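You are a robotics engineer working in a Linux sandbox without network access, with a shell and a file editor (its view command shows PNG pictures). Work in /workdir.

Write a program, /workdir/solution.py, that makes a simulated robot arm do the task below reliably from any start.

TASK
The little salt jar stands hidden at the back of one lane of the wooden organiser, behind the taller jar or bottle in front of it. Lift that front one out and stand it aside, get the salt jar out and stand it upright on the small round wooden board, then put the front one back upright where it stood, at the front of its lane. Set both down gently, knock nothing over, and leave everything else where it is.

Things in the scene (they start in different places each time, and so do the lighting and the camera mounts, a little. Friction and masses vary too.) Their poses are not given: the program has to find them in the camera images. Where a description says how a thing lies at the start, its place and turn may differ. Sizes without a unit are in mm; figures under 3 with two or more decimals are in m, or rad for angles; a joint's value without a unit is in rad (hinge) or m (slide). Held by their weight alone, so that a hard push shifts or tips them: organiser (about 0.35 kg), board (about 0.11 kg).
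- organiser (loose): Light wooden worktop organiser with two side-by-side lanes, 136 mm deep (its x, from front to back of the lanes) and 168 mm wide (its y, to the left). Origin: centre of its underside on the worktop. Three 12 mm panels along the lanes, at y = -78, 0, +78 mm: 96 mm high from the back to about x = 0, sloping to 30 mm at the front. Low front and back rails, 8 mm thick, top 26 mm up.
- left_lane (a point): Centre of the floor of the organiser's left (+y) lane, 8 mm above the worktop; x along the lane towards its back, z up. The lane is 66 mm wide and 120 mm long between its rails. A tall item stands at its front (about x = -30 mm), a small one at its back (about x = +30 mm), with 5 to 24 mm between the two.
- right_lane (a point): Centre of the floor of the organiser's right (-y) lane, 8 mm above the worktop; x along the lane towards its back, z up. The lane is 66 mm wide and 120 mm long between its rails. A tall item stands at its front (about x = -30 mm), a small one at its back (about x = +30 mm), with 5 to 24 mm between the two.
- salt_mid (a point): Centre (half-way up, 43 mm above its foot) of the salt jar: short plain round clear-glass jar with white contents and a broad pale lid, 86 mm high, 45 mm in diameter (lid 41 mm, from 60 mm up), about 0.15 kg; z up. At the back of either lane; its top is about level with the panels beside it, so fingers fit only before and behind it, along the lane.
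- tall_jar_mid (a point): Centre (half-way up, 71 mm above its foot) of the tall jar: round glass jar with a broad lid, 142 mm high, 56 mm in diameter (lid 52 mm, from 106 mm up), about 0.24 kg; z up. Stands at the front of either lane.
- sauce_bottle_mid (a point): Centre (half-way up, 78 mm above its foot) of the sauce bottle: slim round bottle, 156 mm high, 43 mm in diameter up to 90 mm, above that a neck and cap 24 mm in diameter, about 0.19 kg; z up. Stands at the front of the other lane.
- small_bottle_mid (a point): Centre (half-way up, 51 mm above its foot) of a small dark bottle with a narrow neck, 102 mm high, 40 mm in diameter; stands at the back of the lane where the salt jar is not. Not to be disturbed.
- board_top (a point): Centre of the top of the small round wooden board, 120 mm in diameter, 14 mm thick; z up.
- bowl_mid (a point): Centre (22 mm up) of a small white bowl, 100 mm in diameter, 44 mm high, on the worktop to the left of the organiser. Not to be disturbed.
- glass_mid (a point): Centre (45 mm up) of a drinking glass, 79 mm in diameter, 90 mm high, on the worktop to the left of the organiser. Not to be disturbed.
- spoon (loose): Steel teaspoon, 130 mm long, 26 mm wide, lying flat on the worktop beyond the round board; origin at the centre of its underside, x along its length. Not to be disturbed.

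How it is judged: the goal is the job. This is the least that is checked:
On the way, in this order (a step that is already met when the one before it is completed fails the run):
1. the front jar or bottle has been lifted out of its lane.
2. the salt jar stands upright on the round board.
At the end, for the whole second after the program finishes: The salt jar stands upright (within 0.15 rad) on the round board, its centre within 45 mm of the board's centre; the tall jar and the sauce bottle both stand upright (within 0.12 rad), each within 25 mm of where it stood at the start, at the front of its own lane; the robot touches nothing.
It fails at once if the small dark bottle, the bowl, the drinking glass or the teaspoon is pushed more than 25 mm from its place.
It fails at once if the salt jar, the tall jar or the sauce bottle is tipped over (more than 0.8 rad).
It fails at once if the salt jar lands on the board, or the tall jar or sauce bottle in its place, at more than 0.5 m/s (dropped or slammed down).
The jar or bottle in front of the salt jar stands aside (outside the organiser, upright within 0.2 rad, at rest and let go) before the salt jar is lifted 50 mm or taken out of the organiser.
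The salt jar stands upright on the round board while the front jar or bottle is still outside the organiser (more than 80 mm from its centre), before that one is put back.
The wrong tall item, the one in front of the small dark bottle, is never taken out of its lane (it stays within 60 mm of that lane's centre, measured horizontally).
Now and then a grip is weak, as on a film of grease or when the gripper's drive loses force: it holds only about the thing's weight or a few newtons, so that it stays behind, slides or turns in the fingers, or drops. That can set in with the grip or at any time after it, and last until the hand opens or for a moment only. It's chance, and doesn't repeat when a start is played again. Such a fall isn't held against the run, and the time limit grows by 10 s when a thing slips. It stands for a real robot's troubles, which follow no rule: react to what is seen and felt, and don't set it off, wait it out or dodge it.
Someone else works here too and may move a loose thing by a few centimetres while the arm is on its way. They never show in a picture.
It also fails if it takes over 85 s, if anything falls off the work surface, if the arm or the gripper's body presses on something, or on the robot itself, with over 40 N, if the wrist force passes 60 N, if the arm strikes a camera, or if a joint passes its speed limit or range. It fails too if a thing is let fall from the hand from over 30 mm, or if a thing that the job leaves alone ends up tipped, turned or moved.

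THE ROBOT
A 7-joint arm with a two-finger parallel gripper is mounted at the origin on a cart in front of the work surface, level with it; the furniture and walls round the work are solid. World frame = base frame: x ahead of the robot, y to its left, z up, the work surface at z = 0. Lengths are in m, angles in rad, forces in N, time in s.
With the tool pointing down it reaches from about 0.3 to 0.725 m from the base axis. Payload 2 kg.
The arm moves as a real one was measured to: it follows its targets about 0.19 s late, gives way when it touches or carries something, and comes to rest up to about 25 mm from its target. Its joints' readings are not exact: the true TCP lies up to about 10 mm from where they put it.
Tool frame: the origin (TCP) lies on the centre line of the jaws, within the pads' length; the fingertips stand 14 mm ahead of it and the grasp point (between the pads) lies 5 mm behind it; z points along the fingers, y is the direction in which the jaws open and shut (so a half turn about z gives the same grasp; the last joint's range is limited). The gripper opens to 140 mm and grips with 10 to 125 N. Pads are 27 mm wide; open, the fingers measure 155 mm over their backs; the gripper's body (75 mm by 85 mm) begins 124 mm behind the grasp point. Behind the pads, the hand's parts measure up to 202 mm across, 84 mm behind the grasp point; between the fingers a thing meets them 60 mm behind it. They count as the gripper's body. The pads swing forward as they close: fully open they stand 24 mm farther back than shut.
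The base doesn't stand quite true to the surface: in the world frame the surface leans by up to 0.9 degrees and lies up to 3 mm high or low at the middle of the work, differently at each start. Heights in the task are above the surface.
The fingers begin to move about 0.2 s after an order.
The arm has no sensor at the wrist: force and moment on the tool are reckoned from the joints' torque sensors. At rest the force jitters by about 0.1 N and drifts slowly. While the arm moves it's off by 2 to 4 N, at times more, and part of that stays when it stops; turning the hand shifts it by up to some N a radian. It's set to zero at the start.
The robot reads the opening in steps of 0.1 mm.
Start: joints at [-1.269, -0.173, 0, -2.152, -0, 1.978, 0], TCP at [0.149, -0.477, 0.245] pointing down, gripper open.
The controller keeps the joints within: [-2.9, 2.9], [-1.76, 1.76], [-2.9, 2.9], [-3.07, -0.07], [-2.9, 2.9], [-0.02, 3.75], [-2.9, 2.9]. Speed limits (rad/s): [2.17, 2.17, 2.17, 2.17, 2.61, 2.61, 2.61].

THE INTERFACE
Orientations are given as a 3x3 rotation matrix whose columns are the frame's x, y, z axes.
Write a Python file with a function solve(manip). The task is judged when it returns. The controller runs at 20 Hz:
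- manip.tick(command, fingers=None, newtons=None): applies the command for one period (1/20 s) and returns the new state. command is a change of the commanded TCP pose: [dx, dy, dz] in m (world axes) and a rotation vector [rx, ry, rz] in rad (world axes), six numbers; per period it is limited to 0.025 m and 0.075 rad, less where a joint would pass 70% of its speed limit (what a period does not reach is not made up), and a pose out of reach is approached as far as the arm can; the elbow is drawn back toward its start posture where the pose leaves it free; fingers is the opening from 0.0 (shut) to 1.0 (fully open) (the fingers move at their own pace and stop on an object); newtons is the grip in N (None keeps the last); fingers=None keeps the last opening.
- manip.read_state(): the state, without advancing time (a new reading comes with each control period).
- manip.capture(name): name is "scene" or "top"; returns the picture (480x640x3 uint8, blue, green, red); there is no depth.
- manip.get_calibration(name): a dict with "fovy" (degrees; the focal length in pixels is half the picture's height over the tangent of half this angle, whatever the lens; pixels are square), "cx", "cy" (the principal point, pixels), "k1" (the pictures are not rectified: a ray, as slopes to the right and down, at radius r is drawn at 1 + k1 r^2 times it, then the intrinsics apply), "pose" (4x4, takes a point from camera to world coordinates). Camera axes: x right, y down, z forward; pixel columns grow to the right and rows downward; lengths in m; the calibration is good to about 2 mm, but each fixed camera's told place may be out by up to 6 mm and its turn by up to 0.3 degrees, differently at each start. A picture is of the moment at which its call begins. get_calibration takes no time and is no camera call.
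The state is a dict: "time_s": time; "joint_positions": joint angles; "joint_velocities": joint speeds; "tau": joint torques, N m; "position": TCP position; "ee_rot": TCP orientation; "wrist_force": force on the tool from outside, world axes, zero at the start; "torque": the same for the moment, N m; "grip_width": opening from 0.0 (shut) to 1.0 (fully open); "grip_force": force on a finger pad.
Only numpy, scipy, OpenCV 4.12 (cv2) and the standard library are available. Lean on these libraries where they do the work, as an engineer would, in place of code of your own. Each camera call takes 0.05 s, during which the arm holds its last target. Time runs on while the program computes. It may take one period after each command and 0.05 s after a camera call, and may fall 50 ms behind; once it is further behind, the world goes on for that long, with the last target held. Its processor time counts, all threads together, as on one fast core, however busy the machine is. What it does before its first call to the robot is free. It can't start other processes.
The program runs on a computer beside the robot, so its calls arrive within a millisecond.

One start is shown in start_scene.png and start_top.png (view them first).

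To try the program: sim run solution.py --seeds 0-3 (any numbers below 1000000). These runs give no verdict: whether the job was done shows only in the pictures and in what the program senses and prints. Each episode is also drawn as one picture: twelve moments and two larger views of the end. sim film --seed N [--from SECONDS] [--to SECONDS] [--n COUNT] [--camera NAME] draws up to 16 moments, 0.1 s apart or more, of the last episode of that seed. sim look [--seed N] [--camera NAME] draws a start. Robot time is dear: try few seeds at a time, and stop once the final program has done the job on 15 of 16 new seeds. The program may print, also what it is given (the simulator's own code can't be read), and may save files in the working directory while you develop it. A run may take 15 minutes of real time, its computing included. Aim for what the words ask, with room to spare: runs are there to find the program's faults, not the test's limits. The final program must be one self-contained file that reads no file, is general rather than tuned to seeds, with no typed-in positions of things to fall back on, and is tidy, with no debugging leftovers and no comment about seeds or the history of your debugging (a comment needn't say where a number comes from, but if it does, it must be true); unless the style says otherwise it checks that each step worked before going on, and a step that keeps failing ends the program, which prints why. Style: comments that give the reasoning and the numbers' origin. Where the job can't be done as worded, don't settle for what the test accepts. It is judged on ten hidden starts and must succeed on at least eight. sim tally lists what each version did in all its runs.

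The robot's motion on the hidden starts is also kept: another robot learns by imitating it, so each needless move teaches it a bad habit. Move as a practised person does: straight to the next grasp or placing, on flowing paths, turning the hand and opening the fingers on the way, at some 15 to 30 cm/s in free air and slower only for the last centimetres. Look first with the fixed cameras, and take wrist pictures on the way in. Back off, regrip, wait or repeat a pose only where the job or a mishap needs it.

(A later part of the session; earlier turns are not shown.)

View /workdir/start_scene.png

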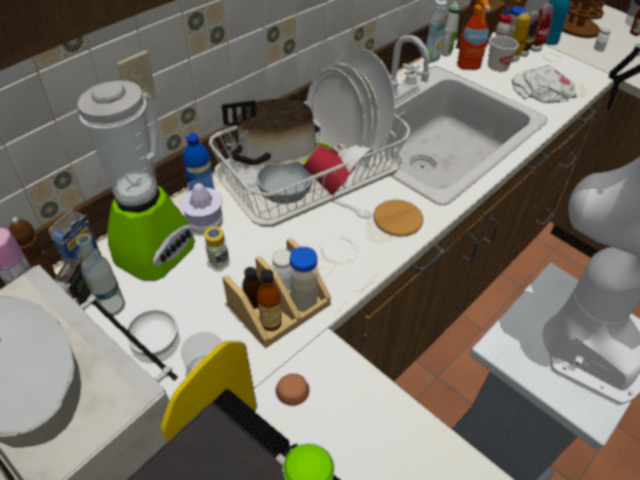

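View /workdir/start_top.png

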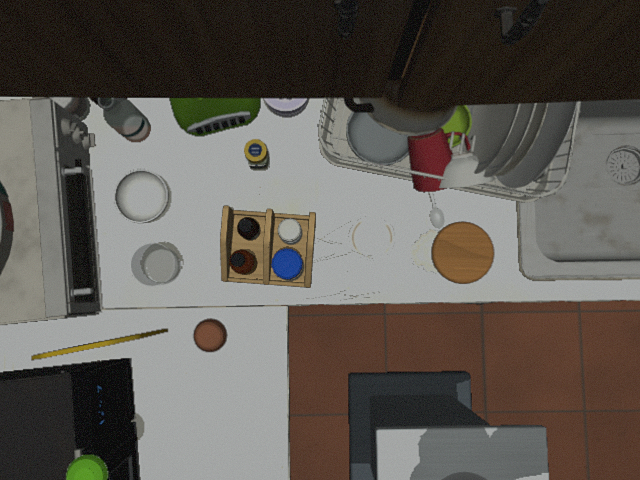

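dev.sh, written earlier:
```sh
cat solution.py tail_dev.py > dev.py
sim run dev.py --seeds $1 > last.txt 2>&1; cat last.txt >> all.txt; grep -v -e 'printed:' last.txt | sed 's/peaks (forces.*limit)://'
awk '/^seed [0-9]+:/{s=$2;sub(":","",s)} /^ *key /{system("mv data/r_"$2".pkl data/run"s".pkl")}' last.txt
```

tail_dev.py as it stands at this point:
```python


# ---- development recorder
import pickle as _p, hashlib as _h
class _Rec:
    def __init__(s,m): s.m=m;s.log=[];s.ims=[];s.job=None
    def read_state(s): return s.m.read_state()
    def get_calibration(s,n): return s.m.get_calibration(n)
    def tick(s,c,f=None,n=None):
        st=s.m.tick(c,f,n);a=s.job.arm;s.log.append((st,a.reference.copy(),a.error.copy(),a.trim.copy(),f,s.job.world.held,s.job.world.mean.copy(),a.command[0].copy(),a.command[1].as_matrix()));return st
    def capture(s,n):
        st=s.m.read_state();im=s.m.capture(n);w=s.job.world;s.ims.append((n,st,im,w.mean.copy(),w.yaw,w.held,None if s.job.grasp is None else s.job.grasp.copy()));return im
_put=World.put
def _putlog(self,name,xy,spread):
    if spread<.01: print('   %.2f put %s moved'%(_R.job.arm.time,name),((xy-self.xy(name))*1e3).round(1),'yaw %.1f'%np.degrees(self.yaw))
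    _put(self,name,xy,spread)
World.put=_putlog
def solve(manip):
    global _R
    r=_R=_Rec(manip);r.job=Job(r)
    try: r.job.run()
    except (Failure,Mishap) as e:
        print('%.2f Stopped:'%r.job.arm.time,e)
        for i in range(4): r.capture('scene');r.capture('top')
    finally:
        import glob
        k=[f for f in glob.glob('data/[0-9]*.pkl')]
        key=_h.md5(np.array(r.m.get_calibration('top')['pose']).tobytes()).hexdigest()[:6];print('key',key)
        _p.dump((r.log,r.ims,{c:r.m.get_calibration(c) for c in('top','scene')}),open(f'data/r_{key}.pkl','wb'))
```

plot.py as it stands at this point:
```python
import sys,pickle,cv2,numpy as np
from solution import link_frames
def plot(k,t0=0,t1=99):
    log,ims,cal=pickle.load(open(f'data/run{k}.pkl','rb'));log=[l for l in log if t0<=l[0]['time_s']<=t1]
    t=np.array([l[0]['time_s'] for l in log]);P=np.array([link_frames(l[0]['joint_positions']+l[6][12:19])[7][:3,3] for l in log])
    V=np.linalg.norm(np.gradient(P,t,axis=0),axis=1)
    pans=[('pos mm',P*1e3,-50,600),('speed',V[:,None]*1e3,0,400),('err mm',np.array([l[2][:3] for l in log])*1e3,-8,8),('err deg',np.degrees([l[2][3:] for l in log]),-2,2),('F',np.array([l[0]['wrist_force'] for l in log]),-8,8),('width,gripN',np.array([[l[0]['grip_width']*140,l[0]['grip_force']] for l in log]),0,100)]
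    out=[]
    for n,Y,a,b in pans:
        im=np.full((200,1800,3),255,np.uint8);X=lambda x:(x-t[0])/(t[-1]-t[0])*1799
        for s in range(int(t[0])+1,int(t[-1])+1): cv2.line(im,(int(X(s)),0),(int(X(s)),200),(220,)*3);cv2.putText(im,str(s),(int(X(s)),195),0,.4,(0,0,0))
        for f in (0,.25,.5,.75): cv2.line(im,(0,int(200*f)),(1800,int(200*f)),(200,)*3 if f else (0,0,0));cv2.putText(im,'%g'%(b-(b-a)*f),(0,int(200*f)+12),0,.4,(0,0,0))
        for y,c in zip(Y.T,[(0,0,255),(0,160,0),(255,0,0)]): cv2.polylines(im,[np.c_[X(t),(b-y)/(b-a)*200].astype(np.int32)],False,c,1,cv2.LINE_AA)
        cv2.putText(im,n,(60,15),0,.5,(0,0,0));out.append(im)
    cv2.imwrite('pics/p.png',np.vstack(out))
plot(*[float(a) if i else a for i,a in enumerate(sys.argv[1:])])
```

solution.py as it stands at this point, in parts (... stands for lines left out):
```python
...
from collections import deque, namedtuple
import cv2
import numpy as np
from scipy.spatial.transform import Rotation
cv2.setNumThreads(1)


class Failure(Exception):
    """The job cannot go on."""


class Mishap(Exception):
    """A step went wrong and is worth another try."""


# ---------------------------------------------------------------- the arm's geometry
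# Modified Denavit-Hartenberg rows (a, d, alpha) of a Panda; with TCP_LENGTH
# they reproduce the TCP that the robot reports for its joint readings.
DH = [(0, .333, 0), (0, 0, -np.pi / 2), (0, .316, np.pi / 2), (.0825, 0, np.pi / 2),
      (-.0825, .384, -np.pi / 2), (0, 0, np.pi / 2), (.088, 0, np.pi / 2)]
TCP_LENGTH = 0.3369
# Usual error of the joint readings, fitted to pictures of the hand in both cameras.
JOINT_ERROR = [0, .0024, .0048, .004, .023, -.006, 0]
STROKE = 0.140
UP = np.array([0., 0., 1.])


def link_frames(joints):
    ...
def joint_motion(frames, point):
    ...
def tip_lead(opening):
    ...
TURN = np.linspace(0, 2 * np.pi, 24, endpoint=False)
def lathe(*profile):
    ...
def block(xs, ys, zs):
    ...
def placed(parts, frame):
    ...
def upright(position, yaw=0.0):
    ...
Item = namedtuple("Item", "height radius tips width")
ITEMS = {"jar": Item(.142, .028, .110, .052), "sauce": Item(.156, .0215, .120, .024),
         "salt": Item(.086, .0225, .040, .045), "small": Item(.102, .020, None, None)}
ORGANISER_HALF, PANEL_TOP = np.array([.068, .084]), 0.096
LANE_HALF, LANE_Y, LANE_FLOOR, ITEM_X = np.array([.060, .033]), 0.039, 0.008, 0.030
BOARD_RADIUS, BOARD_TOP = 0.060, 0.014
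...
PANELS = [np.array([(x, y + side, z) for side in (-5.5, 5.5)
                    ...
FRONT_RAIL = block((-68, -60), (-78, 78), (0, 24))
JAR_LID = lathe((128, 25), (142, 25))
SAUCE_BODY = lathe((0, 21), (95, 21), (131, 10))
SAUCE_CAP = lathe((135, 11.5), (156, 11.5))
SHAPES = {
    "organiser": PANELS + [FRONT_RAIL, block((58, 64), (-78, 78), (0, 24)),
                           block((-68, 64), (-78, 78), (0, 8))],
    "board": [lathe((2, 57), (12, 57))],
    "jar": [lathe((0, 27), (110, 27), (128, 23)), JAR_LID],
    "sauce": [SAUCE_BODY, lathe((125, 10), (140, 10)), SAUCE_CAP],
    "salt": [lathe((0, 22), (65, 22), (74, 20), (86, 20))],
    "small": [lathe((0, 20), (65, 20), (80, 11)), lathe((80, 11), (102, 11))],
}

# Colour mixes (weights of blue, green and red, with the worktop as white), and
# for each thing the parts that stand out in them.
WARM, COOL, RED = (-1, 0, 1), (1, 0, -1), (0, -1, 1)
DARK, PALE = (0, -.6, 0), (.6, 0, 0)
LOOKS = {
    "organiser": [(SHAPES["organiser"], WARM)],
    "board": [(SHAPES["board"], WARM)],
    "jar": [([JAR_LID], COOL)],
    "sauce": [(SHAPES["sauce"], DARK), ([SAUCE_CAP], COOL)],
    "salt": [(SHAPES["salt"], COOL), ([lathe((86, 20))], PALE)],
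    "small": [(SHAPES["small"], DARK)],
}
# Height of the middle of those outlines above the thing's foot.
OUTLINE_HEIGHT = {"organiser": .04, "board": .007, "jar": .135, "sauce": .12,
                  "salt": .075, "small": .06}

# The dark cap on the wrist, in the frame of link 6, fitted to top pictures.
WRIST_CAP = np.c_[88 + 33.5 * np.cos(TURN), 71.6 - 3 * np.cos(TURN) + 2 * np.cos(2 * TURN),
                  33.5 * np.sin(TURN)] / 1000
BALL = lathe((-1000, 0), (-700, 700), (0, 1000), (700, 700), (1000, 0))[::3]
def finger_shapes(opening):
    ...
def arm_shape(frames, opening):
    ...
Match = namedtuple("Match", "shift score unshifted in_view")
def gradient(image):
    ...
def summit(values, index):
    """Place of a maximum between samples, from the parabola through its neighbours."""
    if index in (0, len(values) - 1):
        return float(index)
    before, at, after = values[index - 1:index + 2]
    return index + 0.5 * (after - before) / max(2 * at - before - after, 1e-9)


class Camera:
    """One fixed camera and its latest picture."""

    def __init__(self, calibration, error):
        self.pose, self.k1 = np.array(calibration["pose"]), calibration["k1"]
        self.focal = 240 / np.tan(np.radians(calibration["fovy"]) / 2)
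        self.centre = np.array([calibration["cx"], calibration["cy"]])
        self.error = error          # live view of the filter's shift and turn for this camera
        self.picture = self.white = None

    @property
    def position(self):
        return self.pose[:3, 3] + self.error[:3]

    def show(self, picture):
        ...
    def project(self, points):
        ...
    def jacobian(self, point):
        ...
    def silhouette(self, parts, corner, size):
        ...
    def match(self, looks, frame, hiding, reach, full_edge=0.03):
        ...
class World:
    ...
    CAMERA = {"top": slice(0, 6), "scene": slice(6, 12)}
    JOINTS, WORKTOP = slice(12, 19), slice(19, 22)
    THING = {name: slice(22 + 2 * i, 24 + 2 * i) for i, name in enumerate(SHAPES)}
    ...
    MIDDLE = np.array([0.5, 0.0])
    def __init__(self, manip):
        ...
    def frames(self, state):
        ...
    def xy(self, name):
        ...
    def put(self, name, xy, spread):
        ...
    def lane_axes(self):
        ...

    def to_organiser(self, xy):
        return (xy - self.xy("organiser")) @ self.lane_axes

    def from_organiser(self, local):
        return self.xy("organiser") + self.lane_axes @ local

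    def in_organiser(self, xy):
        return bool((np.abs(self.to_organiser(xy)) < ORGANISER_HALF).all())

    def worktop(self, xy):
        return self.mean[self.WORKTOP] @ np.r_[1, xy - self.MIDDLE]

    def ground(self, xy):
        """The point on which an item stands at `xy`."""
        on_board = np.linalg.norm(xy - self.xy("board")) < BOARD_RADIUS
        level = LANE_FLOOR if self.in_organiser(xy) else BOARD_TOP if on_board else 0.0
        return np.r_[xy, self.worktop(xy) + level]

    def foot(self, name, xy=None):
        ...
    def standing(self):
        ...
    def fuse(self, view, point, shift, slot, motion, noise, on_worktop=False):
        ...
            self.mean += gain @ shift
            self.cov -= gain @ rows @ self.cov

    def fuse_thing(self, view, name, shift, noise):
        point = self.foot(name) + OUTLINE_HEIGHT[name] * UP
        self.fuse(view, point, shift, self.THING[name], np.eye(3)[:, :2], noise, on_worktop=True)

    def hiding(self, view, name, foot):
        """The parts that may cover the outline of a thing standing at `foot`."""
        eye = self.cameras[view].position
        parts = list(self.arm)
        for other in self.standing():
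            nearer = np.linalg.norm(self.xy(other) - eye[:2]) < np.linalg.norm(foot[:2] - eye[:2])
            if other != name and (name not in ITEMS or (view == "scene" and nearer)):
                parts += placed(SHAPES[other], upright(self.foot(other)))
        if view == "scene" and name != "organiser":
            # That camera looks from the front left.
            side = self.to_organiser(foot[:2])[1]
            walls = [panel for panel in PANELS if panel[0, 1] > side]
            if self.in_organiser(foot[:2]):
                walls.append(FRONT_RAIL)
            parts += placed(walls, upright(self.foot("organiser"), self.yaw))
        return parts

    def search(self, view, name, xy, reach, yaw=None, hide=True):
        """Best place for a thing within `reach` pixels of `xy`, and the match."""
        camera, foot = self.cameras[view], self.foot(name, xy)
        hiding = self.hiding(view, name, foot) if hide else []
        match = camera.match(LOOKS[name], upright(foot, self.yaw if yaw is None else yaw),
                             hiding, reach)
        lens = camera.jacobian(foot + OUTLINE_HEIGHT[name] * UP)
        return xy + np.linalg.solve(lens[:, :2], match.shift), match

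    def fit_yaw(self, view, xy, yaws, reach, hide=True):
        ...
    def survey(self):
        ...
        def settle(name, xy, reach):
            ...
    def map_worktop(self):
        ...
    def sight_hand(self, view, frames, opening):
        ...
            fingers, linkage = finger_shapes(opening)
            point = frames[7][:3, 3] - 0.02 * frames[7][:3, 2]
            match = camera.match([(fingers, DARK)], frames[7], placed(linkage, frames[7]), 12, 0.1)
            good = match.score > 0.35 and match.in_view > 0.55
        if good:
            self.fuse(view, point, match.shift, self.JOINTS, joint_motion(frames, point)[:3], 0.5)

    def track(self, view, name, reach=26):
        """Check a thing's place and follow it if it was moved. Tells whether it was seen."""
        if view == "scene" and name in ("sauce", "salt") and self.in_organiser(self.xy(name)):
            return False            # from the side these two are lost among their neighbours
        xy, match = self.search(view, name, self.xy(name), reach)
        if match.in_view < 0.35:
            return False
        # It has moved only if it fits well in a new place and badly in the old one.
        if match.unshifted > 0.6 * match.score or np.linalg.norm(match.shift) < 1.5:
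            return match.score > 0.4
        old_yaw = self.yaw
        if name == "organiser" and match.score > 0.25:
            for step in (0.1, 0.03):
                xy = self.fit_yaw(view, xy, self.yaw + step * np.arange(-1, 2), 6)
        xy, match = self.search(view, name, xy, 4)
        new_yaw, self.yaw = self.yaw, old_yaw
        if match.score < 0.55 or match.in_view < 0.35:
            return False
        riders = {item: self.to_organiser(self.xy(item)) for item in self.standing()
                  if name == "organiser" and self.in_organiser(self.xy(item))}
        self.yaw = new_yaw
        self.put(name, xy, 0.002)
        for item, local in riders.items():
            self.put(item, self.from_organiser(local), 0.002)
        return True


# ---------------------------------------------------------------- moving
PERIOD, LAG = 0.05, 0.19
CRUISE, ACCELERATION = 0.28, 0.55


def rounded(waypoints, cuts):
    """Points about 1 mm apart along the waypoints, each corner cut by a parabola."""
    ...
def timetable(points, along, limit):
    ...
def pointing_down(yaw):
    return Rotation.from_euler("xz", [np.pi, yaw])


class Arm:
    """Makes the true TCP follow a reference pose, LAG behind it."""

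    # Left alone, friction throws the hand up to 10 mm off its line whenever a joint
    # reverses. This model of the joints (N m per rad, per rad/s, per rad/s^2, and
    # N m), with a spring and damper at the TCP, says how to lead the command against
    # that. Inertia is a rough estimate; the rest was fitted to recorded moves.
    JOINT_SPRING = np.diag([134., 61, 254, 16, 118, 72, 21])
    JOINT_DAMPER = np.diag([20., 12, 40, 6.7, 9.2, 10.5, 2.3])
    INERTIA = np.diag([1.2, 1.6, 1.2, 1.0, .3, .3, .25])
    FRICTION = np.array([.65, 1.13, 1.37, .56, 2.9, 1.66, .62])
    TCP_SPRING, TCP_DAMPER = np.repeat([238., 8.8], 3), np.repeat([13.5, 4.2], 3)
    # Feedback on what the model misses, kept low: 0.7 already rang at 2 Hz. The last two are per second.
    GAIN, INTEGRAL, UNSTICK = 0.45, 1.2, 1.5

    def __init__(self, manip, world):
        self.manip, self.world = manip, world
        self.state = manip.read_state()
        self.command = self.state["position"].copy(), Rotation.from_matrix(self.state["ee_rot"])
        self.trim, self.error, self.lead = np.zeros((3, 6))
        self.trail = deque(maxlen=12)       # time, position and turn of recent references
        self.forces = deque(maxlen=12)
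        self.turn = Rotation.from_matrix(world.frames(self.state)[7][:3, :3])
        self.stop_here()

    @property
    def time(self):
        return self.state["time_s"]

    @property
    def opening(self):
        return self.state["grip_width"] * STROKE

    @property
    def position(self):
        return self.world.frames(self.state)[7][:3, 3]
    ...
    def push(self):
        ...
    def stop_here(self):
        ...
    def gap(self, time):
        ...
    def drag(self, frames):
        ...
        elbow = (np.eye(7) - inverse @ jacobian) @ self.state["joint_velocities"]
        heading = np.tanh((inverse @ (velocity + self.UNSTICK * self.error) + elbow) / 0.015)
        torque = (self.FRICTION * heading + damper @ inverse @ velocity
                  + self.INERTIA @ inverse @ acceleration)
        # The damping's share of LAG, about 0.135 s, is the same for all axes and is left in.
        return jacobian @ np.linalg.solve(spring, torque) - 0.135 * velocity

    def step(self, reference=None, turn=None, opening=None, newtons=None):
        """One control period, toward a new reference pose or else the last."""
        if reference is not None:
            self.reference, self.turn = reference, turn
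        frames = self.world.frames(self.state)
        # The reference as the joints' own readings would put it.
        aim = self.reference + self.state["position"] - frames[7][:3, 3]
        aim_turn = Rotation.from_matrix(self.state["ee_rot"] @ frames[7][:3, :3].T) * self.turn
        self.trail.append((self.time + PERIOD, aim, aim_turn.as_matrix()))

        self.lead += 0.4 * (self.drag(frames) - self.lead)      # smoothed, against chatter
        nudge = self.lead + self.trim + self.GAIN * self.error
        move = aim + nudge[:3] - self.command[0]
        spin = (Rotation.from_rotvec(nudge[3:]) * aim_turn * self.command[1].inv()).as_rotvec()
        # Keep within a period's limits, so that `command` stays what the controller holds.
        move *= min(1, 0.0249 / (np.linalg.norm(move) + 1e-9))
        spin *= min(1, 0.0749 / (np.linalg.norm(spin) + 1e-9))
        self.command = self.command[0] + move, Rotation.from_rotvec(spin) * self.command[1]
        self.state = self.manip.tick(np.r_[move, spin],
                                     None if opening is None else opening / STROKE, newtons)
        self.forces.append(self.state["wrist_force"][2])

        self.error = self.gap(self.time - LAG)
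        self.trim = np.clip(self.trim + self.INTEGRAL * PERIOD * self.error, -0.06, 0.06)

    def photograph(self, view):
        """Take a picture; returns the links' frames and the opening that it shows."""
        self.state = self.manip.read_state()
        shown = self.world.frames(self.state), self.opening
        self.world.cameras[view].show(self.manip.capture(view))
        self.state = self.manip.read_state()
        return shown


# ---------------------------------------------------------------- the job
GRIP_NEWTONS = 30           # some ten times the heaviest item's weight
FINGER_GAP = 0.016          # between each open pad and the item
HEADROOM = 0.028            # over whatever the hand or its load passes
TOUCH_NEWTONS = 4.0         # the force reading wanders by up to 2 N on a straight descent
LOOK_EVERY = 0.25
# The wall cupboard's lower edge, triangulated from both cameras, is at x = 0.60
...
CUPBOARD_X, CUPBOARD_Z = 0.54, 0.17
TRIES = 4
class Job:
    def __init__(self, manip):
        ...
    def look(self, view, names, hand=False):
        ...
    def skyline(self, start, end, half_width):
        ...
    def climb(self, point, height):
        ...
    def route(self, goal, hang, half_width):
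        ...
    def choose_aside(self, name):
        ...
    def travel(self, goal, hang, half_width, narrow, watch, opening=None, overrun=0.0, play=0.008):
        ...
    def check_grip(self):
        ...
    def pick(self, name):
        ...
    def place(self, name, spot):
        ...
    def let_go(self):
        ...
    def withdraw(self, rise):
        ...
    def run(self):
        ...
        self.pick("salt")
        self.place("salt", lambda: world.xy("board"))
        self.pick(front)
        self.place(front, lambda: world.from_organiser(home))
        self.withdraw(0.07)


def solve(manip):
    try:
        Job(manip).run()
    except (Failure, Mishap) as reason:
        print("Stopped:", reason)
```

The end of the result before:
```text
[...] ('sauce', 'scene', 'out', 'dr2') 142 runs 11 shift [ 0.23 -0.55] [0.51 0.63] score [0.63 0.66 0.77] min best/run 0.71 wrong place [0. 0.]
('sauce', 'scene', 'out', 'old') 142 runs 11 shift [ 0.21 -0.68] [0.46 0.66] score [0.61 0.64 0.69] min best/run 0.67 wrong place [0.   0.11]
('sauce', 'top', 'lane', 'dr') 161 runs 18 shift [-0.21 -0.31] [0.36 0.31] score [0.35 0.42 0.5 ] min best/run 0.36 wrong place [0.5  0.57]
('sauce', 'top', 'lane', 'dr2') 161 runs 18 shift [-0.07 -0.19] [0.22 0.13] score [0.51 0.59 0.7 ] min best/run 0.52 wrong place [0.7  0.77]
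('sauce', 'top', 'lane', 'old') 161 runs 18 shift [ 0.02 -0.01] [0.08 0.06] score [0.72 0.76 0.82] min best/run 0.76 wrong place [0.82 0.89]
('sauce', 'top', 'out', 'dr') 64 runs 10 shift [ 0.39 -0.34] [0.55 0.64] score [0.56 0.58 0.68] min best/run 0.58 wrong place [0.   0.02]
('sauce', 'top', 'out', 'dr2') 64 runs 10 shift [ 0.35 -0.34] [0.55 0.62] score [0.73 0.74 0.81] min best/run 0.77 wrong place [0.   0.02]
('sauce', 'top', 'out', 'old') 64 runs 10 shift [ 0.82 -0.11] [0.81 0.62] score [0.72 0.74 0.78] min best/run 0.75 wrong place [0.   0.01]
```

```bash
cd /workdir; cp solution.py v1.py; python3 - <<'E'
s=open('solution.py').read()
def rep(a,b):
    global s
    assert s.count(a)==1,(s.count(a),a)
    s=s.replace(a,b)
rep('''class Mishap(Exception):
    """A step went wrong and is worth another try."""
''','''class Mishap(Exception):
    """A step went wrong and is worth another try."""


class LooseGrip(Mishap):
    """The grip gave way while the item was still over the place it came from."""


class Dropped(Mishap):
    """The item is no longer between the fingers."""
''')
a=s.index('# Colour mixes');b=s.index('# Height of the middle')
s=s[:a]+'''# Colour mixes: weights of blue, green and red, with the worktop as white. Wood
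# is warm in light and shade alike, while the worktop and its shadows are neutral.
WARM, COOL, DARK, PALE = (-1, 0, 1), (1, 0, -1), (0, -.6, 0), (.6, 0, 0)
DEEP_RED, BLACK, GREY = (-.4, -.4, .4), (0, 0, -.6), (.6, 0, -1)


def looks_of(name, view, on_wood=True):
    """The parts of a thing, each with the colour in which it stands out in that view."""
    whole = SHAPES[name]
    if name == "jar":
        return [([JAR_LID], COOL)]
    if name == "sauce":
        return ([(whole, DARK), ([SAUCE_CAP], COOL)] if view == "top"
                else [([SAUCE_BODY], DEEP_RED), ([SAUCE_CAP], BLACK)])
    if name == "salt":
        if not on_wood:
            return [(whole, DARK)]
        return [(whole, COOL), ([lathe((86, 20))], PALE)] if view == "top" else [(whole, GREY)]
    return [(whole, DARK if name == "small" else WARM)]


'''+s[b:]
rep('''    def in_organiser(self, xy):
        return bool((np.abs(self.to_organiser(xy)) < ORGANISER_HALF).all())
''','''    def from_walls(self, xy):
        """Distance to the outside of the organiser; zero within it."""
        return np.linalg.norm(np.maximum(np.abs(self.to_organiser(xy)) - ORGANISER_HALF, 0), axis=-1)

    def in_organiser(self, xy):
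        return self.from_walls(xy) == 0

    def on_board(self, xy):
        return np.linalg.norm(xy - self.xy("board")) < BOARD_RADIUS
''')
rep('''        on_board = np.linalg.norm(xy - self.xy("board")) < BOARD_RADIUS
        level = LANE_FLOOR if self.in_organiser(xy) else BOARD_TOP if on_board else 0.0
''','''        level = LANE_FLOOR if self.in_organiser(xy) else BOARD_TOP if self.on_board(xy) else 0.0
''')
rep('''    def hiding(self, view, name, foot):
        """The parts that may cover the outline of a thing standing at `foot`."""
        eye = self.cameras[view].position
        parts = list(self.arm)
''','''    def hiding(self, view, name, foot):
        """The parts of other things that may cover the outline of one at `foot`."""
        eye = self.cameras[view].position
        parts = []
''')
rep('''        hiding = self.hiding(view, name, foot) if hide else []
        match = camera.match(LOOKS[name], upright(foot, self.yaw if yaw is None else yaw),
                             hiding, reach)
''','''        hiding = self.arm + self.hiding(view, name, foot) if hide else []
        looks = looks_of(name, view, not self.floor_plan or self.in_organiser(xy) or self.on_board(xy))
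        match = camera.match(looks, upright(foot, self.yaw if yaw is None else yaw), hiding, reach)
''')
rep("not self.floor_plan or self.in_organiser(xy)","self.in_organiser(xy)")
a=s.index('    def track(');b=s.index('# ---------------------------------------------------------------- moving')
s=s[:a]+'''    def slide_of_load(self, frames, opening, foot):
        """How far below `foot` the scene camera clearly sees the held jar or bottle; else 0."""
        camera, tcp = self.cameras["scene"], frames[7]
        hand = placed(sum(finger_shapes(opening), []), tcp)
        near = [part for part in hand if (part.mean(0) - tcp[:3, 3])[:2] @ self.lane_axes[:, 0] < 0]
        match = camera.match(looks_of(self.held, "scene")[:1], upright(foot),
                             near + self.hiding("scene", self.held, foot), 16)
        # Between the pads it can only move across the lanes or down.
        across, rise = np.linalg.solve(
            camera.jacobian(foot) @ np.c_[np.r_[self.lane_axes[:, 1], 0], UP], match.shift)
        # A firmly held item scatters by 3 mm in this measure.
        clear = match.score > 0.55 and match.unshifted < 0.75 * match.score and match.in_view > 0.3
        return -rise if clear and rise < -0.009 and abs(across) < 0.008 else 0.0

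    def track(self, view, name):
        """Follow a thing if someone has moved it, by up to about 50 mm (26 pixels)."""
        if view == "scene" and name in ("sauce", "salt") and self.from_walls(self.xy(name)) < 0.02:
            return                  # from the side these two are confused with their neighbours
        xy, match = self.search(view, name, self.xy(name), 26)
        # It has moved only if it fits badly in the old place and well in a new one.
        if (match.in_view < 0.35 or match.score < 0.25 or match.unshifted > 0.6 * match.score
                or np.linalg.norm(match.shift) < 1.5):
            return
        old_yaw = self.yaw
        if name == "organiser":
            for step in (0.1, 0.03):
                xy = self.fit_yaw(view, xy, self.yaw + step * np.arange(-1, 2), 6)
        xy, match = self.search(view, name, xy, 4)
        new_yaw, self.yaw = self.yaw, old_yaw
        if match.score < 0.55 or match.in_view < 0.35:
            return
        # What stands in the organiser or on the board goes with it.
        carries = {"organiser": self.in_organiser, "board": self.on_board}.get(name)
        riders = {item: (self.xy(item) - self.xy(name)) @ self.lane_axes
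                  for item in self.standing() if carries and carries(self.xy(item))}
        self.yaw = new_yaw
        self.put(name, xy, 0.002)
        for item, local in riders.items():
            self.put(item, xy + self.lane_axes @ local, 0.002)

    def stands(self, view, name):
        """Whether an item is seen upright in its place; None if the picture cannot tell."""
        match = self.search(view, name, self.xy(name), 5)[1]
        if match.score > 0.4 and match.in_view > 0.35:
            return True
        return False if match.in_view > 0.6 else None

    def find_again(self, name):
        """Search the top picture within some 160 mm of an item's last place for it, upright."""
        others = np.array([self.xy(other) for other in self.standing() if other != name])
        steps = np.arange(-0.135, 0.136, 0.045)
        best, best_score = None, 0.55
        for offset in np.dstack(np.meshgrid(steps, steps)).reshape(-1, 2):
            xy = self.search("top", name, self.xy(name) + offset, 14)[0]
            xy, match = self.search("top", name, xy, 4)
            apart = np.linalg.norm(others - xy, axis=1).min() > 0.035
            if apart and match.in_view > 0.6 and match.score > best_score:
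                best, best_score = xy, match.score
        if best is None:
            raise Failure(f"the {name} is not standing anywhere in sight; it may have fallen over")
        self.put(name, best, 0.002)


'''+s[b:]
a=s.index('# ---------------------------------------------------------------- the job')
s=s[:a]+'''# ---------------------------------------------------------------- the job
GRIP_NEWTONS = 30           # some ten times the heaviest item's weight
FINGER_GAP = 0.016          # between each open pad and the item
HEADROOM = 0.028            # over whatever the hand or its load passes
LOOK_EVERY = 0.25           # s; a picture holds the arm's target for a period
# The force reading wanders by up to 3 N on the way down. Where the ground is
# expected a little more means touch; anywhere else it takes a clear knock.
TOUCH_NEWTONS, KNOCK_NEWTONS = 4.0, 7.0
# The wall cupboard's lower edge, triangulated from both cameras, is at x = 0.60
# to 0.62, z = 0.61. The wrist is 45 mm in radius and ends 0.42 above the TCP, so
# the TCP stays either before CUPBOARD_X or below CUPBOARD_Z.
CUPBOARD_X, CUPBOARD_Z = 0.54, 0.17
MAX_MISHAPS = 5

# The careful end of a move: over its last `length` the hand goes slowly, feels for
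# contact and holds back while more than `play` out of line. It may carry on for
# `overrun` beyond the goal to find the ground.
Descent = namedtuple("Descent", "length play overrun")


class Job:
    def __init__(self, manip):
        self.world = World(manip)
        self.arm = Arm(manip, self.world)
        self.front = None           # the tall item in front of the salt jar
        self.home = None            # its place in the organiser's frame
        self.origin = None          # TCP where the held item was gripped
        self.grasp = None           # foot of the held item, from the TCP
        self.slid, self.sags = False, 0
        self.doubts = {}            # items set down and not yet seen: pictures without them
        self.last_look = 0.0

    # -- looking
    def look(self, view, watch=(), hand=False):
        """Take a picture: follow the things in `watch`, check the load and what was set down."""
        world = self.world
        frames, opening = self.arm.photograph(view)
        self.last_look = self.arm.time
        if hand:
            world.sight_hand(view, frames, opening)
        world.arm = arm_shape(frames, opening)
        if world.held:
            foot = frames[7][:3, 3] + self.grasp
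            world.arm += placed(SHAPES[world.held], upright(foot))
            if view == "scene" and world.held != "salt":
                self.note_slide(world.slide_of_load(frames, opening, foot))
        for name in ("organiser", "board", *watch):
            world.track(view, name)
        for name in list(self.doubts):
            seen = world.stands(view, name)
            if seen:
                del self.doubts[name]
            elif seen is not None:
                self.doubts[name] += 1

    def look_over(self):
        """Swing the arm out of the top camera's way and find whatever is not in its place."""
        world = self.world
        xy = world.xy("board") - [0.03, 0.2]
        height = self.skyline(self.arm.reference[:2], xy, 0.02).max() + HEADROOM + tip_lead(0)
        self.travel(lambda: np.r_[xy, height])
        self.look("top")
        for name in ("jar", "sauce", "salt"):
            if name != world.held and not world.stands("top", name):
                world.find_again(name)
        self.doubts.clear()

    # -- planning
    def skyline(self, start, end, half_width):
        """Top of what is under a hand, at 30 points of the straight way from `start` to `end`."""
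        world = self.world
        # The fingers reach about 40 mm either way along the lanes.
        swept = np.array([np.linspace(start, end, 30) + along * world.lane_axes[:, 0]
                          for along in (-0.04, 0, 0.04)])
        reach = half_width + 0.017
        tops = world.worktop(end) + PANEL_TOP * (world.from_walls(swept).min(0) < reach)
        for name in world.standing():
            gap = np.linalg.norm(swept - world.xy(name), axis=2).min(0) - ITEMS[name].radius
            tops = np.where(gap < reach, np.maximum(tops, world.foot(name)[2] + ITEMS[name].height), tops)
        return tops

    def climb(self, point, height):
        """Waypoints from `point` up to `height`; under the cupboard they lean down the lane."""
        lane = np.r_[self.world.lane_axes[:, 0], 0]
        ceiling = self.world.worktop(point[:2]) + CUPBOARD_Z
        above = np.r_[point[:2], height]
        if point[0] <= CUPBOARD_X or height <= ceiling:
            return [above]
        return [np.r_[point[:2], max(ceiling, point[2])],
                above - lane * (point[0] - CUPBOARD_X) / lane[0]]

    def route(self, goal):
        """Waypoints up, over and down to `goal`, and how much of each corner may be cut."""
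        world, start = self.world, self.arm.reference
        span = np.linalg.norm((goal - start)[:2])
        if span < 0.008:
            return [start, goal], []
        hang = -self.grasp[2] if world.held else tip_lead(0)
        half_width = ITEMS[world.held].radius if world.held else 0.02
        # Never lower than the panels, which also clears the glass and the bowl.
        height = world.worktop(goal[:2]) + PANEL_TOP + HEADROOM + hang
        ends = start, goal
        for _ in range(2):          # leaning away from the cupboard changes what is passed over
            tops = self.skyline(ends[0][:2], ends[1][:2], half_width)
            height = max(height, tops.max() + HEADROOM + hang)
            rise, fall = self.climb(start, max(height, start[2])), self.climb(goal, height)
            ends = rise[-1], fall[-1]
        middle = rise + fall[::-1]
        # A 45 mm cut keeps the load within 5 mm of the vertical until it is above the
        # panels. At the board the curve can be as wide as nothing taller than the salt jar is near.
        cuts = [0.045] * len(middle)
        for end, order in ((start, 1), (goal, -1)):
            if world.on_board(end[:2]):
                tall = tops[::order] > world.worktop(end[:2]) + (0.11 if order > 0 else 0.02)
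                free = span * np.argmax(np.r_[tall, True]) / len(tall)
                cuts[0 if order > 0 else -1] = max(0.045, min(free, height - end[2] - 0.06))
        if span > 0.7:
            # From the start pose the arm swings round its base, well inside its reach.
            bearing = (start[:2] + goal[:2]) / np.linalg.norm(start[:2] + goal[:2])
            middle[0][:2], cuts[0] = 1.15 * np.linalg.norm(start[:2]) * bearing, 0.35
        return [start] + middle + [goal], cuts

    def choose_aside(self):
        """The handiest patch of bare worktop on which to stand the front item."""
        world, name, item = self.world, self.front, ITEMS[self.front]
        spots, room = world.floor_plan
        # The organiser and the board count where they are now as well as where first seen.
        from_board = np.linalg.norm(spots - world.xy("board"), axis=1)
        room = np.minimum.reduce([room, world.from_walls(spots), from_board - BOARD_RADIUS])
        # Clear of the cupboard and the robot's cart, and with room for the open hand
        # here, at the board and at the other items.
        usable = ((room > item.radius + 0.015) & (spots[:, 0] < CUPBOARD_X - 0.01)
                  & (np.linalg.norm(spots, axis=1) > 0.38) & (from_board > 0.115))
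        for other in world.standing():
            usable &= np.linalg.norm(spots - world.xy(other), axis=1) > 0.11
        if not usable.any():
            raise Failure(f"there is no room to stand the {name} aside")
        spots, room = spots[usable], room[usable]
        # A millimetre of room, up to 30 mm, is worth four of travel; and it keeps
        # near the organiser, because farther out stands clutter of unknown height.
        cost = (np.linalg.norm(spots - world.xy(name), axis=1)
                + 4 * np.maximum(item.radius + 0.03 - room, 0)
                + 4 * np.maximum(np.linalg.norm(spots - world.xy("organiser"), axis=1) - 0.2, 0))
        best = np.argsort(cost)[:80]
        lift = [self.skyline(world.xy(name), spots[i], item.radius).max() for i in best]
        return spots[best[np.argmin(cost[best] + 2 * np.array(lift))]]      # lifting is up and down

    # -- moving
    def travel(self, goal, descent=None, watch=(), opening=None, check_grip=True):
        """Go to `goal()`, following it if it moves. Tells whether the descent met something."""
        arm, world = self.arm, self.world
        overrun = descent.overrun if descent else 0.0
        planned = goal()
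        points, along = rounded(*self.route(planned - overrun * UP))
        left = along[-1] - along - overrun
        limit = np.full(len(along), CRUISE)
        if descent:
            # An item lands at 0.03 m/s, far below the 0.5 m/s that counts as slammed.
            limit = np.interp(left, [0.004, 0.025, descent.length, descent.length + 0.05],
                              [0.03 if overrun else 0.06, 0.08, 0.13, CRUISE])
        times = timetable(points, along, limit)
        # The hand's turn and the goal's sideways drift are spread over the level part of the way.
        across = np.r_[0, np.cumsum(np.linalg.norm(np.diff(points[:, :2], axis=0), axis=1))]
        shares = (across + 1e-3) / (across[-1] + 1e-3)
        first_turn = arm.turn
        arm.refresh()
        clock, pace, drift, then, looks = 0.0, 1.0, np.zeros(3), arm.time, 0
        deadline = arm.time + times[-1] + 4.0
        while clock < times[-1]:
            if arm.time > deadline:
                raise Mishap("the hand does not get in line")
            clock, then = clock + pace * (arm.time - then), arm.time
            ahead = clock + pace * PERIOD
            remaining, share = np.interp(ahead, times, left), np.interp(ahead, times, shares)
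            owed = goal() - planned - drift
            drift += owed * min(0.4, 0.006 / (np.linalg.norm(owed) + 1e-9))     # at most 0.12 m/s
            point = np.array([np.interp(ahead, times, axis) for axis in points.T])
            swing = (pointing_down(world.yaw - np.pi / 2) * first_turn.inv()).as_rotvec()
            arm.step(point + drift * [share, share, 1], Rotation.from_rotvec(share * swing) * first_turn,
                     opening if share > 0.3 else None)      # once clear of the last item

            if world.held and check_grip:
                self.check_grip()
            if descent and remaining < descent.length + 0.02:
                if arm.push > (TOUCH_NEWTONS if overrun and remaining < 0.006 else KNOCK_NEWTONS):
                    arm.stop_here()
                    return True
                astray = np.linalg.norm((arm.error[:3] + owed)[:2]) / descent.play
                pace += 0.4 * (np.interp(astray, [0.8, 1.5], [1, 0]) - pace)
            if arm.time - self.last_look > LOOK_EVERY - PERIOD / 2 and (remaining > 0.03 or not descent):
                # The fingers are measured empty, in the open and near where they will work.
                near = np.linalg.norm(arm.position[:2] - world.xy("organiser")) < 0.35
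                hand = near and not world.held and descent and remaining > descent.length + 0.03
                # Only the scene camera sees a load, so it gets more turns then.
                views = ("scene", "scene", "top") if world.held else ("scene", "top")
                self.look(views[looks % len(views)], watch, hand)
                looks += 1
        return False

    # -- holding
    def note_slide(self, distance):
        """The load hangs lower now; the goal, and with it the path, rises by as much."""
        if distance:
            self.grasp[2] -= distance
            self.slid = True

    def check_grip(self):
        """React to a grip that fails, as told by the jaws' width and force and by the camera."""
        arm, name = self.arm, self.world.held
        narrowing = ITEMS[name].width - arm.gripped_width
        if narrowing > 0.008:
            raise Dropped(f"the {name} slipped out of the fingers")
        if name == "salt" and narrowing > 0.0025 and not self.slid:
            # The pads are on its 41 mm lid, so it has slid 20 to 46 mm.
            self.note_slide(0.033)
        self.sags = self.sags + 1 if arm.state["grip_force"] < GRIP_NEWTONS / 2 else 0
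        if self.slid or self.sags >= 2:
            if np.linalg.norm((arm.reference - self.origin)[:2]) < 0.005:
                raise LooseGrip(f"the grip on the {name} is giving way")
            arm.newtons = 2 * GRIP_NEWTONS      # under way, the nearest safe place is the goal

    def pick(self, name):
        arm, world, item = self.arm, self.world, ITEMS[name]
        self.doubts.pop(name, None)             # closing on it will tell
        above_foot = (item.tips + tip_lead(item.width)) * UP
        descent = Descent(item.height - item.tips + 0.01, FINGER_GAP / 2, 0.0)
        if self.travel(lambda: world.foot(name) + above_foot, descent, [name],
                       item.width + 2 * FINGER_GAP):
            raise Mishap(f"the fingers met something on the way down to the {name}")
        for other, misses in self.doubts.items():
            if misses >= 2:
                raise Mishap(f"the {other} is not seen where it was set down")
        # The fingers start as late as the arm arrives, so the order can go out now.
        arm.newtons, widths = GRIP_NEWTONS, []
        while len(widths) < 6 or (widths[-3] - widths[-1] > 0.0005 and len(widths) < 30):
            arm.step(opening=0.0)
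            widths.append(arm.opening)
        if abs(arm.gripped_width - item.width) > 0.006:
            self.open_hand(name)
            raise Mishap(f"the fingers closed to {1000 * widths[-1]:.0f} mm, which is not the {name}")
        # The pads have centred the item along the lanes, but not across.
        self.origin, lane = arm.position, world.lane_axes[:, 0]
        self.grasp = world.foot(name) - self.origin
        self.grasp[:2] -= lane * (self.grasp[:2] @ lane)
        world.held, self.slid, self.sags = name, False, 0

    def place(self, spot):
        """Stand the held item on `spot()`; the fingers open only once it is down."""
        arm, world, name = self.arm, self.world, self.world.held
        item = ITEMS[name]
        if world.in_organiser(spot()):
            # Stopping short here could mean the front rail, 18 mm above the lane's floor.
            descent = Descent(PANEL_TOP - 0.015, min(0.008, LANE_HALF[1] - item.radius), 0.018)
            early = 0.011
        else:
            # On open ground it can only mean that the item has slid down the pads.
            descent, early = Descent(0.04, 0.012, 0.018), item.height - item.tips
        self.travel(lambda: world.ground(spot()) - self.grasp, descent)
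        height = (arm.position + self.grasp - world.ground(spot()))[2]
        if height > early:
            spots, room = world.floor_plan
            np.minimum(room, np.linalg.norm(spots - spot(), axis=1), out=room)
            raise Mishap(f"the {name} met something {1000 * height:.0f} mm above its place")
        self.let_go()
        self.doubts[name] = 0

    def open_hand(self, name):
        width = ITEMS[name].width
        for _ in range(30):
            self.arm.step(opening=width + 2 * FINGER_GAP)
            if self.arm.opening > width + 0.008:
                return
        raise Failure("the fingers do not open")

    def let_go(self):
        name, self.world.held = self.world.held, None
        self.world.put(name, (self.arm.position + self.grasp)[:2], 0.002)
        self.open_hand(name)

    # -- the job, step by step
    def survey(self):
        world = self.world
        for view in world.cameras:
            self.arm.photograph(view)
        world.survey()
        local = {name: world.to_organiser(world.xy(name)) for name in ITEMS}
        self.front = min(("jar", "sauce"), key=lambda name: abs(local[name][1] - local["salt"][1]))
        # It goes back where it stood, but at least 5 mm clear of the panels and the rail.
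        lane = np.array([0, np.sign(local[self.front][1]) * LANE_Y])
        play = np.maximum(LANE_HALF - ITEMS[self.front].radius - 0.005, 0)
        self.home = lane + np.clip(local[self.front] - lane, -play, play)

    def advance(self):
        """Do what the state of things calls for next; tells whether the job is done."""
        arm, world, front = self.arm, self.world, self.front
        # The limits are two thirds of those in the task.
        salt_placed = np.linalg.norm(world.xy("salt") - world.xy("board")) < 0.03
        front_home = np.linalg.norm(world.to_organiser(world.xy(front)) - self.home) < 0.016
        if world.held == front or (world.in_organiser(world.xy(front)) and not salt_placed):
            # Still held means that it would not go down: aside, it gets a fresh grip.
            if not world.held:
                self.pick(front)
            aside = self.choose_aside()
            self.place(lambda: aside)
        elif not salt_placed:
            if not world.held:
                self.pick("salt")
            self.place(lambda: world.xy("board"))
        elif not front_home:
            self.pick(front)
            self.place(lambda: world.from_organiser(self.home))
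        else:
            # Draw the fingertips clear of the top, and see that all stands as it should.
            top = world.foot(front)[2] + ITEMS[front].height
            clear = self.climb(arm.reference, max(arm.reference[2], top + 0.045))[0]
            self.travel(lambda: clear)
            for view in ("scene", "top", "scene", "scene"):     # as long as the arm lags
                self.look(view)
            if self.doubts:
                raise Mishap(f"cannot see the {' or '.join(self.doubts)} standing in its place")
            return True
        return False

    def recover(self, mishap):
        arm, world = self.arm, self.world
        arm.stop_here()
        name = world.held
        if isinstance(mishap, LooseGrip):
            self.travel(lambda: self.origin, Descent(0.06, 0.008, 0.003), check_grip=False)
            self.let_go()
        elif isinstance(mishap, Dropped):
            # Lost just above its place, it still stands there and can be gripped again at once.
            rise = arm.position - self.origin
            stayed = (np.linalg.norm(rise[:2]) < 0.005
                      and rise[2] < ITEMS[name].height - ITEMS[name].tips + 0.04)
            self.let_go()
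            if not stayed:
                self.look_over()
        elif name:
            # Blocked with a load: lift it off, with a look on the way, and plan afresh.
            clear = arm.reference + 0.04 * UP
            self.travel(lambda: clear, check_grip=False)
        else:
            self.look_over()

    def run(self):
        self.survey()
        for _ in range(MAX_MISHAPS):
            try:
                while not self.advance():
                    pass
                return
            except Mishap as mishap:
                print(f"At {self.arm.time:.1f} s: {mishap}.")
                self.recover(mishap)
        raise Failure(f"{MAX_MISHAPS} mishaps")


def solve(manip):
    try:
        Job(manip).run()
        print("Done: the salt jar stands on the board and the front item is back in its lane.")
    except (Failure, Mishap) as reason:
        print(f"Stopped: {reason}.")
'''
rep('''    @property
    def position(self):
        return self.world.frames''','''    @property
    def gripped_width(self):
        """Width of what is gripped: the pads were measured to give 1.8 mm at 30 N."""
        return self.opening + 6e-5 * self.state["grip_force"]

    @property
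    def position(self):
        return self.world.frames''')
rep("opening=None, newtons=None):","opening=None):")
rep("opening / STROKE, newtons)","opening / STROKE, self.newtons)")
rep("        self.forces = deque(maxlen=12)\n","        self.forces = deque(maxlen=12)\n        self.newtons = None\n")
a=s.index('    def photograph');b=s.index('# ---------------------------------------------------------------- the job')
s=s[:a]+'''    def refresh(self):
        """Catch up with time that passed without a command."""
        self.state = self.manip.read_state()

    def photograph(self, view):
        """Take a picture; returns the links' frames and the opening that it shows."""
        self.refresh()
        shown = self.world.frames(self.state), self.opening
        self.world.cameras[view].show(self.manip.capture(view))
        self.refresh()
        return shown


'''+s[b:]
open('solution.py','w').write(s)
t=open('tail_dev.py').read()
t=t.replace("    try: r.job.run()\n","    try: r.job.run();print('DONE')\n")
t=t.replace("    if spread<.01:","    if spread<.01 and not _Q[0]:")
t=t.replace("def solve(manip):","""_Q=[0]
_lg=Job.let_go
def _letgo(self):
    p=self.arm.position+self.grasp;print('   %.2f release %s at'%(self.arm.time,self.world.held),(p[:2]*1e3).round(),'h %.1f'%((p-self.world.ground(p[:2]))[2]*1e3));_Q[0]=1;_lg(self);_Q[0]=0
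Job.let_go=_letgo
_ns=Job.note_slide
def _nsl(self,d):
    if d: print('   %.2f slide %.0f'%(self.arm.time,d*1e3))
    _ns(self,d)
Job.note_slide=_nsl
def solve(manip):""")
open('tail_dev.py','w').write(t)
E
bash dev.sh 18-23 | grep -v -e drawn -e key
cat > audit.py <<'E'
import pickle,sys
from solution import *
np.set_printoptions(precision=1,suppress=True,linewidth=220)
class M:
    def __init__(s,c): s.c=c
    def get_calibration(s,n): return s.c[n]
PAN=np.vstack([[(x,y,np.interp(x,[-68,0],[30,96])) for x in range(-68,69,2) for y in (-84,-72,-6,6,72,84)],[(x,y,26) for x in(-68,-60,60,68) for y in range(-78,79,2)]])/1e3
for k in eval(sys.argv[1]):
    log,ims,cal=pickle.load(open(f'data/run{k}.pkl','rb'));w=World(M(cal));T=[i[1]['time_s'] for i in ims]
    res={};F=[];push=0;hl=None;g=None
    def note(key,v,t):
        if key not in res or v<res[key][0]: res[key]=(v,t)
    for i,l in enumerate(log):
        s=l[0];t=s['time_s'];w.mean[:]=l[6];w.yaw=ims[-1][4];w.held=l[5];fr=w.frames(s);p=fr[7][:3,3];op=s['grip_width']*.14
        if w.held!=hl and w.held: g=w.foot(w.held)-p;t0=t
        hl=w.held;F.append(s['wrist_force'][2])
        wr=fr[6][:3,3]+[0,0,.08-w.worktop(p[:2])];note('cupb',max(.60-wr[0]-.045,.61-wr[2]),t)
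        pan=placed([PAN],upright(w.foot('organiser'),w.yaw))[0]
        tip=placed([np.array([(x,sd*(op/2+y),tip_lead(op)) for x in(-.0135,0,.0135) for sd in(-1,1) for y in(0,.008)])],fr[7])[0]
        def cyl(q,n): f=w.foot(n);it=ITEMS[n];r=np.where((n=='sauce')&(q[:,2]>f[2]+.11),.012,it.radius);return np.hypot(np.maximum(np.linalg.norm(q[:,:2]-f[:2],axis=1)-r,0),np.maximum(q[:,2]-f[2]-it.height,0)).min()
        for n in w.standing():
            if np.linalg.norm(w.xy(n)-p[:2])>.006: note('tip-item',cyl(tip,n),t)
        note('tip-panel',np.hypot(np.linalg.norm(tip[:,None,:2]-pan[:,:2],axis=2),np.maximum(tip[:,None,2]-pan[:,2],0)).min(),t)
        if w.held:
            f=p+g;R=ITEMS[w.held].radius
            if f[2]>.045:
                note('load-panel',np.hypot(np.maximum(np.linalg.norm(pan[:,:2]-f[:2],axis=1)-R,0),np.maximum(f[2]-pan[:,2],0)).min(),t)
                for n in w.standing(): note('load-item',cyl(lathe((0,R*1e3))+f,n),t)
            if len(F)>12 and (f-w.ground(f[:2]))[2]>.009 and t>t0+1.3: note('-push',-(F[-1]-np.median(F[-12:-6]))/1e3,t)
    print(k,{a:'%.1f@%.1f'%(v*1e3,t) for a,(v,t) in res.items()})
E
python3 audit.py "range(8,24)"
```

```text
seed 18: ran (26.15 s, 0.35 s of it while the program computed)
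   {'wrist_N': 8.71, 'joint_speed': 0.29}; upsets: ['board was moved 35 mm at 13.2 s']
       7.95 release sauce at [448. 140.] h -0.1
       13.75 put board moved [-17.2  31.6] yaw -10.9
       14.90 release salt at [436. -20.] h -1.4
       20.75 release sauce at [429. 261.] h 0.0
    At 21.9 s: cannot see the sauce standing in its place.
    DONE
seed 19: ran (23.4 s, 0.35 s of it while the program computed)
   {'wrist_N': 7.23, 'joint_speed': 0.31}
       8.15 release sauce at [437. 162.] h -1.4
       15.05 release salt at [463. -18.] h -3.7
       20.85 release sauce at [444. 285.] h 1.3
    DONE
seed 20: ran (23.63 s, 0.73 s of it while the program computed)
   {'wrist_N': 6.78, 'joint_speed': 0.35}; upsets: ['board was moved 26 mm at 2.6 s']
       2.83 put board moved [-21.7  15.9] yaw 9.6
       6.23 put board moved [1.4 5.8] yaw 9.6
       8.23 release sauce at [438. 162.] h 0.2
       15.13 release salt at [468.  -8.] h 0.3
       21.08 release sauce at [457. 291.] h -0.3
    DONE
seed 21: ran (22.74 s, 0.34 s of it while the program computed)
   {'wrist_N': 6.42, 'joint_speed': 0.31}
       7.83 release sauce at [448. 151.] h 0.7
       14.43 release salt at [493. -17.] h 1.6
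       20.18 release sauce at [462. 258.] h -0.7
    DONE
seed 22: ran (22.56 s, 0.31 s of it while the program computed)
   {'wrist_N': 6.75, 'joint_speed': 0.29}
       7.65 release sauce at [439. 108.] h -0.1
       14.25 release salt at [455. -57.] h -0.0
       20.00 release sauce at [453. 214.] h 0.0
    DONE
seed 23: ran (24.27 s, 0.57 s of it while the program computed)
   {'wrist_N': 7.37, 'joint_speed': 0.4}; upsets: ['board was moved 27 mm at 2.7 s']
       2.87 put board moved [-17.   21.8] yaw -4.7
       8.42 release sauce at [517. 471.] h -0.2
       15.02 release salt at [488.  31.] h 7.0
       21.72 release sauce at [517. 375.] h 0.0
    DONE
6 run
8 {'cupb': '18.9@12.1', 'tip-item': '19.8@9.2', 'tip-panel': '17.2@11.8', 'load-panel': '2.9@6.1', 'load-item': '9.4@6.3', '-push': '-1.9@22.1'}
9 {'cupb': '29.6@9.6', 'tip-item': '10.9@8.8', 'tip-panel': '16.6@10.4', 'load-panel': '7.9@11.6', 'load-item': '14.3@6.0', '-push': '-2.5@6.8'}
10 {'cupb': '40.6@12.7', 'tip-item': '16.1@4.0', 'tip-panel': '17.6@11.0', 'load-panel': '1.0@5.5', 'load-item': '9.8@5.7', '-push': '-2.5@7.3'}
11 {'cupb': '48.8@12.4', 'tip-item': '10.6@9.2', 'tip-panel': '16.3@12.3', 'load-panel': '3.7@6.3', 'load-item': '11.6@6.2', '-push': '-2.5@14.1'}
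12 {'cupb': '49.8@11.8', 'tip-item': '17.3@9.0', 'tip-panel': '17.6@10.2', 'load-panel': '3.8@21.3', 'load-item': '11.7@6.3', '-push': '-2.6@13.7'}
13 {'cupb': '78.0@3.4', 'tip-item': '9.9@9.2', 'tip-panel': '16.9@10.6', 'load-panel': '8.5@12.3', 'load-item': '15.7@6.4', '-push': '-2.1@7.2'}
14 {'cupb': '-0.2@12.0', 'tip-item': '11.0@8.7', 'tip-panel': '13.2@10.2', 'load-panel': '5.6@11.8', 'load-item': '18.7@5.9', '-push': '-2.4@13.6'}
15 {'cupb': '25.6@12.1', 'tip-item': '14.8@18.5', 'tip-panel': '17.3@10.3', 'load-panel': '7.8@6.2', 'load-item': '13.6@6.3', '-push': '-1.8@14.2'}
16 {'cupb': '-0.5@11.8', 'tip-item': '12.1@8.6', 'tip-panel': '17.5@11.0', 'load-panel': '8.2@5.8', 'load-item': '16.8@5.8', '-push': '-2.7@13.3'}
17 {'cupb': '31.4@12.0', 'tip-item': '15.3@18.2', 'tip-panel': '18.4@10.2', 'load-panel': '7.2@6.1', 'load-item': '17.0@6.3', '-push': '-2.2@13.5'}
18 {'cupb': '61.4@11.7', 'tip-item': '15.3@4.3', 'tip-panel': '18.6@11.4', 'load-panel': '8.6@5.8', 'load-item': '15.8@6.0', '-push': '-1.9@19.2'}
19 {'cupb': '48.7@12.0', 'tip-item': '15.4@4.4', 'tip-panel': '17.0@10.7', 'load-panel': '7.8@12.0', 'load-item': '15.9@6.0', '-push': '-1.7@13.9'}
20 {'cupb': '37.4@12.2', 'tip-item': '15.4@9.1', 'tip-panel': '14.7@10.7', 'load-panel': '6.7@12.2', 'load-item': '17.0@6.2', '-push': '-2.4@19.5'}
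21 {'cupb': '34.7@11.7', 'tip-item': '13.4@8.6', 'tip-panel': '15.4@10.3', 'load-panel': '6.3@11.6', 'load-item': '13.0@5.8', '-push': '-2.5@6.7'}
22 {'cupb': '40.7@11.6', 'tip-item': '15.7@8.5', 'tip-panel': '17.6@11.2', 'load-panel': '9.4@5.7', 'load-item': '14.9@5.7', '-push': '-2.4@13.1'}
23 {'cupb': '1.0@12.5', 'tip-item': '12.5@18.1', 'tip-panel': '17.7@12.1', 'load-panel': '8.2@12.3', 'load-item': '15.3@6.4', '-push': '-2.0@7.3'}
```

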